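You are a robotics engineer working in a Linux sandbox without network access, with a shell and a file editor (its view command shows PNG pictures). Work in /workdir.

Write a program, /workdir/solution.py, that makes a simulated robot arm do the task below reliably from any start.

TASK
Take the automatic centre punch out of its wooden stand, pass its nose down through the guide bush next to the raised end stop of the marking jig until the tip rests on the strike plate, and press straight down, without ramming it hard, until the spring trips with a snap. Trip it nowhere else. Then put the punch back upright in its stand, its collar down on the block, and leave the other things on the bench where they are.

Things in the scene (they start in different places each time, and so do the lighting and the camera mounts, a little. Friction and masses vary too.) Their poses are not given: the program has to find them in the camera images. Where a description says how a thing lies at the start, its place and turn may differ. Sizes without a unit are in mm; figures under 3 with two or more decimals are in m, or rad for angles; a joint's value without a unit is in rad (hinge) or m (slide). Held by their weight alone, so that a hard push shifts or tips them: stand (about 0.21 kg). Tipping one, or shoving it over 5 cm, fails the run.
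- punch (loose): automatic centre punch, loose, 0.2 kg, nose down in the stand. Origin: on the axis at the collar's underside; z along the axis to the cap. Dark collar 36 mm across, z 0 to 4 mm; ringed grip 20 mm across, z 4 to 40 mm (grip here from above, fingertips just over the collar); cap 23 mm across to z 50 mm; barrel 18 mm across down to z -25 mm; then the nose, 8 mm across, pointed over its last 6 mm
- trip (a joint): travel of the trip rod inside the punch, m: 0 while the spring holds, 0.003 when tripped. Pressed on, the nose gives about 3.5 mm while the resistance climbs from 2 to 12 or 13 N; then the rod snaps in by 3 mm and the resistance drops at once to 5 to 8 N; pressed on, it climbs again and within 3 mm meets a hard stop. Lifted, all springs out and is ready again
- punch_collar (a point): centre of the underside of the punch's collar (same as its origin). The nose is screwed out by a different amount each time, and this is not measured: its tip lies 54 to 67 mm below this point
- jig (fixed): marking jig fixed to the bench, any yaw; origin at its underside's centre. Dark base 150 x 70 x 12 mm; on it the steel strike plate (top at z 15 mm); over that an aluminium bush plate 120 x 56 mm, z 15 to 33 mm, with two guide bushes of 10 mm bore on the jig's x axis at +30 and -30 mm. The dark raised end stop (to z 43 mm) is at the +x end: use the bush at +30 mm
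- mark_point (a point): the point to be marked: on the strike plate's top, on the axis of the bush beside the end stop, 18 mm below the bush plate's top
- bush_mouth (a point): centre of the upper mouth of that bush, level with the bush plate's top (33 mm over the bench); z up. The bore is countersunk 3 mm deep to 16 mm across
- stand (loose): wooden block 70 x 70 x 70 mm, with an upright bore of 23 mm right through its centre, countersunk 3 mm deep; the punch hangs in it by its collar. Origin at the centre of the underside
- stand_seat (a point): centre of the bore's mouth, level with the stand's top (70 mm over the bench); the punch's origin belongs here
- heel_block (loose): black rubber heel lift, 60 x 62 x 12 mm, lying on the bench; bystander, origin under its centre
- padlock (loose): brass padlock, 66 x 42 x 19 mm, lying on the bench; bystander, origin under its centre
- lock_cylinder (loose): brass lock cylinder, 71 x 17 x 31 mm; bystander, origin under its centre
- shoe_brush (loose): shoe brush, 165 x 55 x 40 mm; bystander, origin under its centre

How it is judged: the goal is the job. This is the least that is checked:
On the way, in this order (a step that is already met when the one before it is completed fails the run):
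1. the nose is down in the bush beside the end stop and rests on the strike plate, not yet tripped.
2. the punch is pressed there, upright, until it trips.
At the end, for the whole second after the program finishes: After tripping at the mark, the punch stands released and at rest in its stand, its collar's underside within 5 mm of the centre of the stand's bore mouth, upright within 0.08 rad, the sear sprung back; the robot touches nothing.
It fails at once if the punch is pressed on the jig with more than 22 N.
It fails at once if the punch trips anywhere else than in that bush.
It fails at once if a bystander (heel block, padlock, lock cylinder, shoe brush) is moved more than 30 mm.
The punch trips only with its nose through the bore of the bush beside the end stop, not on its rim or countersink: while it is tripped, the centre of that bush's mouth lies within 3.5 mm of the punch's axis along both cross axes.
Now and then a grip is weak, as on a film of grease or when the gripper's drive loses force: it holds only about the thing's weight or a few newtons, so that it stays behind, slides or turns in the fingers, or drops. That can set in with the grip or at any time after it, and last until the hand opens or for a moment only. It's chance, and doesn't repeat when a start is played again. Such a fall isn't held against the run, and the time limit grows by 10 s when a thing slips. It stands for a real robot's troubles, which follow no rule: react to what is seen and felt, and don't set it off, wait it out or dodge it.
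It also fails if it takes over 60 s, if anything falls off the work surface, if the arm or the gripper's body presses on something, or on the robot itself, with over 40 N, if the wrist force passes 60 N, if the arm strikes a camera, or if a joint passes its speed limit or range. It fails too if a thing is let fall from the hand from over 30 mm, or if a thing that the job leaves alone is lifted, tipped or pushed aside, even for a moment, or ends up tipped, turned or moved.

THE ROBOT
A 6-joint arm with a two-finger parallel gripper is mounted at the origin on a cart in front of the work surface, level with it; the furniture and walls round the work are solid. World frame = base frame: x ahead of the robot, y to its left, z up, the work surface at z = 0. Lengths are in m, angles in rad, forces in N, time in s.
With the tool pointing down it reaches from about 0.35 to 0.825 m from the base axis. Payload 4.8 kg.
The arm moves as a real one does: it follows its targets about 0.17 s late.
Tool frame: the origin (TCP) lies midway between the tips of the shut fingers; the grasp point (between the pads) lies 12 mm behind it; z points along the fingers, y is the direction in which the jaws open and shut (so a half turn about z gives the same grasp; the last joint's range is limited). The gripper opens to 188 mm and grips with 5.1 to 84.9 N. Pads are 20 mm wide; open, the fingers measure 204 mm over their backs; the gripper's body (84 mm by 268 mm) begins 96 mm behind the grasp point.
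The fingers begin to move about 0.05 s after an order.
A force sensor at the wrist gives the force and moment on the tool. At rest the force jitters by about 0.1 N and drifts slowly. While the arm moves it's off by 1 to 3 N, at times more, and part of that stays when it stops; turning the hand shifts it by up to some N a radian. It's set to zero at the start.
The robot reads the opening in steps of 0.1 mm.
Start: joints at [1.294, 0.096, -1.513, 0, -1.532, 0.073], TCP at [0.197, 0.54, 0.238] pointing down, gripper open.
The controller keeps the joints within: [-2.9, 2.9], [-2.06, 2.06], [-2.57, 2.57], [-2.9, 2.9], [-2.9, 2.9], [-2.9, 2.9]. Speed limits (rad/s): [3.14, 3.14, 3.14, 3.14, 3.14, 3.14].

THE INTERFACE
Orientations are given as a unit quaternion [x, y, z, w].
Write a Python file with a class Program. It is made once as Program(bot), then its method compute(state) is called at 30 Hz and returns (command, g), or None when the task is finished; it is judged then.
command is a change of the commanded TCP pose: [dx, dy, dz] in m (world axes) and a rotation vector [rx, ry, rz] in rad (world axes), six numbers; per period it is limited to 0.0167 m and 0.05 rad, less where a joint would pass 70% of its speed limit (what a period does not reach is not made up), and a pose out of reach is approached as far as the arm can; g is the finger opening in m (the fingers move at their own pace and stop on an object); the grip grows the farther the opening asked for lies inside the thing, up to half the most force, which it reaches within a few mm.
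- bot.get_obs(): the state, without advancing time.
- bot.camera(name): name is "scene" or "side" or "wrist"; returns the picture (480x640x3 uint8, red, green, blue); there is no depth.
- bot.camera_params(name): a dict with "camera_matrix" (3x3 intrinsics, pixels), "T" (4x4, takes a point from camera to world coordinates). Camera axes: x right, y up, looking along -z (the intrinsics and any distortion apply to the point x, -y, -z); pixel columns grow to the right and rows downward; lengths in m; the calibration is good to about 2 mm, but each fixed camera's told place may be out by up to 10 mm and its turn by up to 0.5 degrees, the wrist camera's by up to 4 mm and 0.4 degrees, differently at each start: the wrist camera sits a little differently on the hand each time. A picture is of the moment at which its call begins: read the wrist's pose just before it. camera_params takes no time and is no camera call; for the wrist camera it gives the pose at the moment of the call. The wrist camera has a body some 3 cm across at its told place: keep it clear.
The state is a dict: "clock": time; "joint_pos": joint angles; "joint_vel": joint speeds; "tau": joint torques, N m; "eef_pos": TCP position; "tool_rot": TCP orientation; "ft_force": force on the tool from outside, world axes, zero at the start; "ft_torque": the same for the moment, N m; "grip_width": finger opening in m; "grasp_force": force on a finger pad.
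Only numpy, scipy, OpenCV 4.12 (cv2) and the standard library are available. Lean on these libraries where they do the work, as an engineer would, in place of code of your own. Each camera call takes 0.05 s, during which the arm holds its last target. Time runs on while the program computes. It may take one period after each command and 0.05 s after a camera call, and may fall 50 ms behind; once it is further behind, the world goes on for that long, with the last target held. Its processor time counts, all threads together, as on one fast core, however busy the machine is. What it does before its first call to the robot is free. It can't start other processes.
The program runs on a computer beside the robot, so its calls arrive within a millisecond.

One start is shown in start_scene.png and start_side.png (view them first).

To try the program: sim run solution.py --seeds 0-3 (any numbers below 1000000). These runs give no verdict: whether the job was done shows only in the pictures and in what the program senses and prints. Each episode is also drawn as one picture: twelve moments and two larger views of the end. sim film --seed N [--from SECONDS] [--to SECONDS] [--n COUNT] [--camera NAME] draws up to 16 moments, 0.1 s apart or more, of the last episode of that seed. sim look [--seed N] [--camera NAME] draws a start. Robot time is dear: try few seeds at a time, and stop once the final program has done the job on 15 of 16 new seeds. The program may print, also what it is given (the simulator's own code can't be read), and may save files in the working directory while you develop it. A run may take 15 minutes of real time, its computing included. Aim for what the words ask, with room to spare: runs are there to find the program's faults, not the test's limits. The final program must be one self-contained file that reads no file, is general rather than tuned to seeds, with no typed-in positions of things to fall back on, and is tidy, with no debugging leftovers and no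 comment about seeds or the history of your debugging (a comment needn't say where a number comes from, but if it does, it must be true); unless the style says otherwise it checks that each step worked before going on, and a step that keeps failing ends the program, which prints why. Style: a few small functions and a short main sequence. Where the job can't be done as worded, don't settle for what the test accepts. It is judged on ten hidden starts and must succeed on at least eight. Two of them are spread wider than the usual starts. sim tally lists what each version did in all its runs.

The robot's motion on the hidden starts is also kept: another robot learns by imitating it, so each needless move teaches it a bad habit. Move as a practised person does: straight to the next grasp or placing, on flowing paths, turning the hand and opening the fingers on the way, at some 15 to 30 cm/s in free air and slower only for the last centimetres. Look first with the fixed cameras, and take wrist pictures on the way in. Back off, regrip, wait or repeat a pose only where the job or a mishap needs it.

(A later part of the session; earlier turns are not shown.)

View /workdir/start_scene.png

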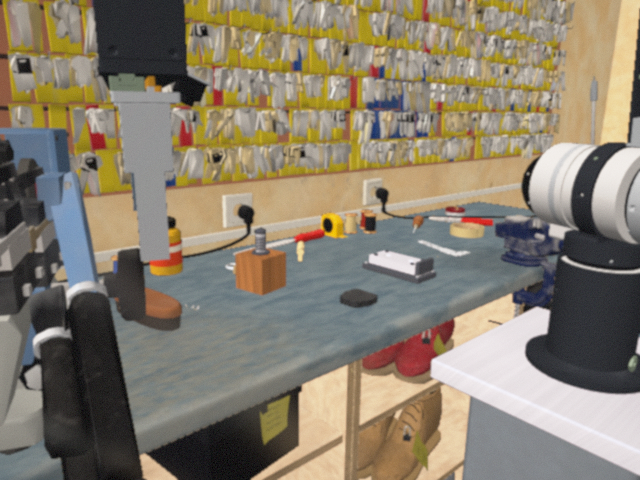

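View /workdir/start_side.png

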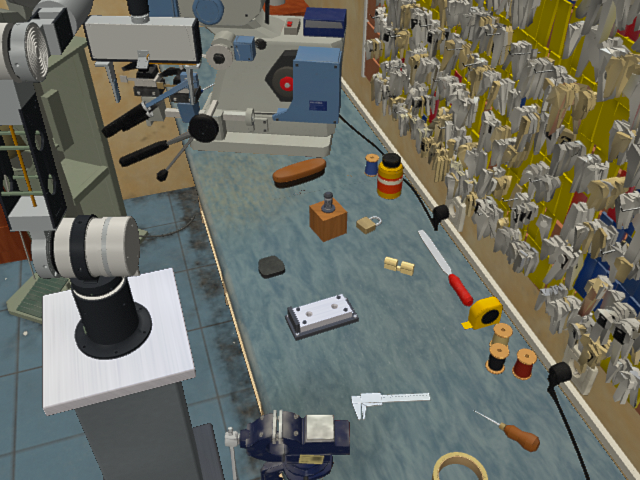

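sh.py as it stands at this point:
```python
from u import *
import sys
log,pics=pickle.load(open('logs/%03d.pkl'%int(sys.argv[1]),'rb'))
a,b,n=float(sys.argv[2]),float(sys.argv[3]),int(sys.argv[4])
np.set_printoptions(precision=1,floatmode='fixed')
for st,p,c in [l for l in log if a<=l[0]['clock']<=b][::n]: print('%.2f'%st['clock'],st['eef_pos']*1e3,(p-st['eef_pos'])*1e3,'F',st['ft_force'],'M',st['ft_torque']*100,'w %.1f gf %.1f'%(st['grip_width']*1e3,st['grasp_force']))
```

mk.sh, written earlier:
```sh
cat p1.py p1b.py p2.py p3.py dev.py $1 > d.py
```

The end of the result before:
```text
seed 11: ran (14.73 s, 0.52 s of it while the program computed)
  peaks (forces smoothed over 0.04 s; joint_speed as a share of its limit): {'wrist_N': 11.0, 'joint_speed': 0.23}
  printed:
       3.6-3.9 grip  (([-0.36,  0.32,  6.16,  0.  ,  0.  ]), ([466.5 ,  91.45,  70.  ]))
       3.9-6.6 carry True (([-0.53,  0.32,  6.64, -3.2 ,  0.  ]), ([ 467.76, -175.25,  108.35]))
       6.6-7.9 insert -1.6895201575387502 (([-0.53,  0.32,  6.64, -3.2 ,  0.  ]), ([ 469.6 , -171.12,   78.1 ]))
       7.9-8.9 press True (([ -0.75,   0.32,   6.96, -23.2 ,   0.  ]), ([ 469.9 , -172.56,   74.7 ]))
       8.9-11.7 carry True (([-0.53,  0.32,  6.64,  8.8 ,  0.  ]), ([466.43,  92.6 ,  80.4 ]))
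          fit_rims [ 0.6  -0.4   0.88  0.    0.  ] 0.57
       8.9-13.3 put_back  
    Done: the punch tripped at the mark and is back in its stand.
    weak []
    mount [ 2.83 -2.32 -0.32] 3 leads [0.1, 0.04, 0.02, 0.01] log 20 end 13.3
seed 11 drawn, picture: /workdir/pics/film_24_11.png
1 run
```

```bash
cd /workdir; python3 sh.py 20 5.9 8.9 3;python3 sh.py 20 10.9 12.8 3; python3 sh.py 20 3.7 4.8 3; sed -i 's/z>.09: s.b/z>.081: s.b/' f2.py; sh mk.sh f2.py; sim run d.py --seeds 10-10;sh mk.sh f3.py; sim run d.py --seeds 13-13
```

```text
5.92 [ 473.6 -128.3  177.5] [ -3.7 -41.5 -18.8] F [ 1.2  4.8 -1.8] M [56.1 -9.4 -0.2] w 20.1 gf 42.4
6.03 [ 472.9 -149.4  171.3] [ -3.2 -24.5 -28.4] F [ 0.1  0.2 -2.3] M [13.2 -4.2  0.6] w 20.1 gf 42.4
6.17 [ 473.0 -169.8  156.7] [ -3.4  -4.0 -27.1] F [ 0.3  2.2 -1.7] M [ 28.5 -12.6  -0.0] w 20.1 gf 42.5
6.28 [ 472.0 -172.4  143.5] [ -2.3  -1.4 -24.0] F [-0.1 -0.6 -1.6] M [-6.0 -1.9  0.6] w 20.1 gf 42.4
6.42 [ 469.1 -174.8  124.3] [  0.7   2.3 -11.9] F [-0.1  0.0 -3.6] M [-4.7 -3.2 -0.3] w 20.1 gf 42.4
6.53 [ 468.4 -175.4  117.0] [ 1.6  3.5 -7.4] F [-0.9 -0.2 -2.0] M [-11.9   0.8   1.3] w 20.1 gf 42.4
6.62 [ 468.2 -175.1  111.4] [ 1.8  3.5 -4.0] F [-0.7  0.7 -2.5] M [-8.9  0.1  0.6] w 20.1 gf 42.4
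6.72 [ 468.7 -174.1  108.1] [ 1.4  2.4 -3.2] F [ 0.2  0.4 -2.1] M [-3.1 -0.4 -0.1] w 20.1 gf 42.4
6.83 [ 469.4 -172.7  105.5] [ 0.7  1.1 -3.1] F [ 0.1  0.8 -2.1] M [-2.9 -0.0  0.7] w 20.1 gf 42.4
6.92 [ 469.9 -171.5  103.1] [ 0.1 -0.1 -3.2] F [ 0.5 -0.2 -1.4] M [-2.1 -1.3  1.6] w 20.1 gf 42.4
7.03 [ 470.2 -170.8  100.7] [-0.2 -0.9 -3.3] F [-0.4  0.4 -1.5] M [-1.8 -1.7 -0.0] w 20.1 gf 42.4
7.12 [ 470.3 -170.5   98.3] [-0.3 -1.1 -3.3] F [-0.5  0.5 -1.6] M [-2.3 -1.7  0.4] w 20.1 gf 42.4
7.22 [ 470.4 -170.5   96.0] [-0.3 -1.1 -3.4] F [-0.4  0.2 -1.8] M [-2.7 -2.2 -0.4] w 20.1 gf 42.4
7.33 [ 470.4 -170.5   93.7] [-0.3 -1.1 -3.5] F [-0.4  0.0 -2.0] M [-2.2 -2.9  1.2] w 20.1 gf 42.4
7.42 [ 470.4 -170.6   91.4] [-0.3 -1.1 -3.6] F [-0.5 -0.0 -1.7] M [-2.7 -1.6  0.8] w 20.1 gf 42.4
7.53 [ 470.4 -170.6   89.1] [-0.3 -1.0 -3.6] F [-0.2  0.1 -2.0] M [-1.3 -1.3  0.3] w 20.1 gf 42.4
7.62 [ 470.4 -170.8   86.8] [-0.3 -0.8 -3.7] F [-0.4 -0.1 -1.6] M [-1.9 -1.6  0.7] w 20.1 gf 42.4
7.72 [ 470.4 -171.3   85.4] [-0.4 -0.3  0.1] F [-0.0  0.5  3.2] M [20.3 -1.2 -0.8] w 20.1 gf 42.4
7.83 [ 470.4 -171.4   84.9] [-0.3 -0.3  0.6] F [0.2 0.4 4.6] M [21.1 -1.1 -0.9] w 20.1 gf 42.4
7.97 [ 470.4 -171.0   84.8] [-0.4 -0.6  0.3] F [-0.2  0.6  4.3] M [ 9.3  1.4 -0.1] w 20.1 gf 42.4
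8.07 [ 470.4 -171.1   84.8] [-0.3 -0.5 -0.3] F [-0.2  0.4  4.1] M [15.7 -2.2 -0.5] w 20.1 gf 42.4
8.18 [ 470.4 -171.2   84.7] [-0.4 -0.4 -0.9] F [0.6 0.6 4.7] M [18.5 -3.0  0.6] w 20.1 gf 42.4
8.28 [ 470.4 -171.9   84.4] [-0.4  0.2 -1.1] F [0.6 0.9 5.7] M [ 42.8 -15.9  -0.5] w 20.1 gf 42.4
8.38 [ 470.7 -172.4   84.0] [-0.6  0.7 -1.3] F [0.3 1.2 6.3] M [ 45.6 -14.0   0.6] w 20.1 gf 42.4
8.47 [ 470.8 -172.5   83.6] [-0.8  0.9 -1.5] F [0.4 1.6 7.3] M [ 48.9 -13.5  -1.1] w 20.1 gf 42.4
8.57 [ 471.0 -172.6   83.2] [-0.9  1.0 -1.7] F [0.2 1.6 8.2] M [ 50.7 -12.5   0.3] w 20.1 gf 42.4
8.68 [ 471.2 -172.7   82.9] [-1.1  1.1 -2.0] F [0.2 1.8 9.1] M [ 50.7 -13.2   0.2] w 20.1 gf 42.4
8.78 [ 471.4 -172.7   82.5] [-1.3  1.1 -2.2] F [ 0.1  1.9 10.1] M [ 51.4 -11.3  -0.3] w 20.1 gf 42.4
8.88 [ 471.5 -172.8   82.2] [-1.5  1.2 -2.3] F [ 0.3  1.7 11.2] M [ 52.6 -10.4  -0.1] w 20.1 gf 42.4
10.93 [467.7  55.1 178.8] [ -1.9  32.0 -23.7] F [-1.6  9.0 -2.4] M [109.9  10.6   2.1] w 20.1 gf 42.5
11.03 [467.9  69.0 172.5] [ -2.1  22.4 -37.0] F [ 0.4  0.0 -0.7] M [-1.1 -2.6 -0.1] w 20.1 gf 42.5
11.12 [467.2  83.4 156.6] [ -0.6   8.5 -38.1] F [-0.3  3.6 -2.2] M [39.0 -6.3 -0.1] w 20.1 gf 42.5
11.28 [465.3  89.6 132.2] [  2.5   2.8 -27.6] F [ 0.1 -0.1 -1.7] M [ 2.9  3.1 -0.6] w 20.1 gf 42.5
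11.38 [465.9  91.2 118.4] [  2.1   1.4 -24.6] F [-0.6  0.1 -1.3] M [-0.2 -2.2  0.7] w 20.1 gf 42.5
11.53 [466.6  92.7  98.9] [  1.0  -1.2 -12.7] F [-0.6  0.1 -3.2] M [ 0.4 -3.0 -0.8] w 20.1 gf 42.5
11.62 [466.7  92.9  91.3] [ 0.7 -1.9 -9.5] F [ 0.3  0.1 -1.4] M [-2.6 -4.4  0.8] w 20.1 gf 42.5
11.72 [466.4  92.8  85.2] [ 0.9 -2.0 -4.5] F [ 0.4 -0.2 -2.2] M [-2.9 -1.7 -0.9] w 20.1 gf 42.5
11.82 [466.3  92.8  81.4] [ 1.0 -2.0 -2.3] F [ 0.3 -0.5 -1.5] M [-2.4 -1.6  0.6] w 20.1 gf 42.5
11.93 [466.6  92.5  79.3] [ 0.7 -1.7 -1.9] F [-0.4  0.1 -1.8] M [-2.3 -0.5 -0.4] w 20.1 gf 42.5
12.03 [466.9  91.6  77.6] [ 0.4 -0.7 -1.9] F [ 0.0  0.3 -1.0] M [-2.5 -2.2 -0.5] w 20.1 gf 42.5
12.12 [467.3  90.7  76.2] [-0.0  0.1 -2.2] F [0.2 0.9 1.2] M [14.5 11.8  1.0] w 20.1 gf 42.5
12.22 [467.6  90.4  76.0] [-0.3  0.4  1.5] F [-0.9  1.7  7.5] M [52.7 17.2  1.8] w 20.1 gf 42.4
12.32 [467.7  89.5  75.0] [-0.4  1.3  2.5] F [-0.1 -0.2 -1.1] M [-2.7  0.7 -1.2] w 31.5 gf 0.0
12.43 [467.8  89.3  75.1] [-0.5  1.5  3.4] F [ 0.0  0.1 -0.6] M [ 0.6  0.1 -0.2] w 51.2 gf 0.0
12.53 [467.5  89.2  75.2] [-0.2  1.6  7.6] F [-0.5 -0.2  0.0] M [ 0.4 -0.9 -0.6] w 55.4 gf 0.0
12.62 [465.3  88.6  75.3] [ 2.0  2.2 17.3] F [-0.1 -0.2 -0.8] M [-1.2 -2.6 -0.5] w 56.0 gf 0.0
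12.72 [463.7  88.1  80.8] [ 3.6  2.7 28.2] F [-0.7 -0.6 -1.2] M [-2.5  1.1  0.6] w 56.0 gf 0.0
3.71 [466.9  91.1  77.6] [ 0.3 -0.7 -0.1] F [-0.5  0.4 -0.0] M [-0.9  1.0 -0.1] w 55.1 gf 0.0
3.81 [466.8  91.7  76.5] [ 0.4 -1.3  1.0] F [ 0.2  0.1 -0.1] M [ 0.1 -1.4  0.6] w 37.3 gf 0.0
3.91 [466.8  91.8  76.2] [ 0.4 -1.5  2.2] F [ 0.3 -0.8  0.8] M [-11.7  -3.5   0.0] w 20.2 gf 42.5
4.06 [466.8  92.0  76.1] [ 0.4 -1.6  4.3] F [-0.1  0.3  0.9] M [ 4.8  2.6 -0.5] w 20.1 gf 42.4
4.16 [466.8  92.0  76.1] [ 0.4 -1.6  5.6] F [-0.2  0.2  0.8] M [7.1 3.5 0.3] w 20.1 gf 42.4
4.26 [465.8  91.7  76.2] [ 1.4 -1.3  6.0] F [0.2 0.5 0.2] M [  5.0 -10.8   0.2] w 20.1 gf 42.4
4.36 [464.7  91.3  76.2] [ 2.5 -1.0  8.0] F [0.8 0.2 0.4] M [  5.9 -15.6  -1.1] w 20.1 gf 42.4
4.46 [464.1  91.2  77.5] [ 3.0 -0.7 12.9] F [-0.2  0.0 -2.5] M [-2.2 -5.7  0.8] w 20.1 gf 42.4
4.61 [466.5  91.8  87.1] [ 0.6 -1.1 16.0] F [-1.1  0.1 -1.8] M [-0.1  1.7  0.3] w 20.1 gf 42.4
4.71 [467.7  91.7  94.6] [-0.6 -0.7 29.1] F [-0.3 -0.2 -3.1] M [-1.4  0.4 -1.1] w 20.1 gf 42.4
seed 10: ran (37.4 s, 1.27 s of it while the program computed)
  peaks (forces smoothed over 0.04 s; joint_speed as a share of its limit): {'wrist_N': 27.41, 'joint_speed': 0.44}
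  printed:
       3.6-3.9 grip  (([-0.14, -0.13,  5.91,  0.  ,  0.  ]), ([490.62,  52.12,  70.  ]))
          fit_rims [-2.56 -0.13  1.4   0.    0.  ] 0.78
       3.9-5.1 carry False (([-2.56, -0.13, 44.4 ,  0.  ,  0.  ]), ([490.34,  51.13,  74.22]))
       5.1-5.3 carry True (([-2.56, -0.13, 44.4 ,  0.  ,  0.  ]), ([490.55,  50.48,  75.34]))
       5.1-6.4 put_back  
       7.0-7.3 grip  (([ 1.2 , -0.13,  7.11,  0.  ,  0.  ]), ([491.22,  51.57,  70.  ]))
       7.3-9.8 carry True (([ 0.75, -0.13,  8.07,  1.6 ,  0.  ]), ([ 600.12, -122.08,  108.8 ]))
       9.8-11.5 insert -2.2047357316535687 (([ 0.75, -0.13,  8.07,  1.6 ,  0.  ]), ([ 599.2 , -120.28,   71.  ]))
       11.5-12.6 press True (([ 0.75, -0.13,  8.07,  1.6 ,  0.  ]), ([ 599.19, -120.38,   67.69]))
          fit_rims [-4.16 -0.13  0.68 24.    0.  ] 0.78
       12.6-13.8 carry False (([-4.16, -0.13, 43.68, 24.  ,  0.  ]), ([ 596.19, -121.46,   76.62]))
       13.8-14.6 insert -1.9339847375567158 (([-5.59, -0.13, 46.56, -4.  ,  0.  ]), ([ 598.61, -121.7 ,   65.8 ]))
    The punch isn't in the fingers; looking for it.
          fit_rims [ -1.12   3.12  -1.2  157.44 121.  ] 0.51
          fit_rims [  3.     0.   -34.04  75.     0.  ] 0.25
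       19.0-19.3 grip  (([ 3.  ,  0.  ,  8.96, 75.  ,  0.  ]), ([ 618.93, -112.24,   74.4 ]))
       19.3-21.8 carry True (([  3.76,   0.  ,   6.48, 131.  ,   0.  ]), ([493.64,  54.78,  88.24]))
          fit_rims [ 0.8  -5.12  1.68  0.    0.  ] 0.01
    The punch isn't in the fingers; looking for it.
          match_lying [299.6  -78.7  733.13] 0.54
          fit_rims [ -0.28   0.    -6.2  -60.   -16.  ] 0.70
       26.0-31.6 take_lying  (([ -0.28,   0.  ,  36.8 , -60.  , -16.  ]), ([ 270.29, -106.96,  168.55]))
       31.6-34.4 carry True (([ -0.62,   0.  ,  37.44, -51.2 , -16.  ]), ([502.32,  58.42,  81.6 ]))
          fit_rims [ 0.84 -1.76 -1.12  0.    0.  ] 0.69
       31.6-36.0 put_back  
       23.5-36.0 recover  
    Done: the punch tripped at the mark and is back in its stand.
    weak []
    mount [ 2.3   1.51 -1.36] 3 leads [0.03, 0.05, 0.05, 0.02] log 21 end 36.0
seed 10 drawn, picture: /workdir/pics/film_25_10.png
1 run
seed 13: ran (23.24 s, 1.12 s of it while the program computed)
  peaks (forces smoothed over 0.04 s; joint_speed as a share of its limit): {'wrist_N': 26.06, 'joint_speed': 0.34}
  printed:
       3.5-3.9 grip  (([-0.46,  0.  ,  6.19,  0.  ,  0.  ]), ([576.16, 115.24,  70.  ]))
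       3.9-6.6 carry True (([-0.79,  0.  ,  6.83,  3.2 ,  0.  ]), ([ 487.1 , -144.62,  108.31]))
       6.6-7.8 insert -1.5337111387248998 (([-0.79,  0.  ,  6.83,  0.  ,  0.  ]), ([ 487.6 , -143.4 ,   79.15]))
       7.8-9.9 press True (([-1.07,  0.  ,  5.63, -8.  ,  0.  ]), ([ 488.47, -143.56,   72.32]))
          fit_rims [ -0.62   0.   -37.3   21.     0.  ] 0.76
       11.0-11.3 grip  (([-0.62,  0.  ,  5.7 , 21.  ,  0.  ]), ([ 486.53, -143.04,   79.28]))
       9.9-11.3 regrip_in_bush  (([-0.62,  0.  ,  5.7 , 21.  ,  0.  ]), ([ 486.53, -143.04,   79.28]))
          fit_rims [ -0.16   0.   -22.   -49.6    0.  ] 0.21
          fit_rims [   4.     0.   -19.  -310.4    0. ] 0.39
       11.3-14.4 carry True (([  1.87,   0.  ,  11.94, -16.6 ,   0.  ]), ([571.27, 113.33,  77.63]))
          fit_rims [-1.16  1.76 -1.12  0.    0.  ] 0.30
    The punch isn't in the fingers; looking for it.
          match_lying [ 523.63  120.22 1366.73] 0.57
          match_lying [564.43 109.62 966.73] 0.50
    Stopped: the dropped punch isn't to be found where it can be gripped
    weak []
    mount [-0.22 -3.16  3.2 ] 3 leads [0.06, 0.03, 0.04, 0.04, 0.05] log 22 end 21.9
seed 13 drawn, picture: /workdir/pics/film_26_13.png
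1 run
```

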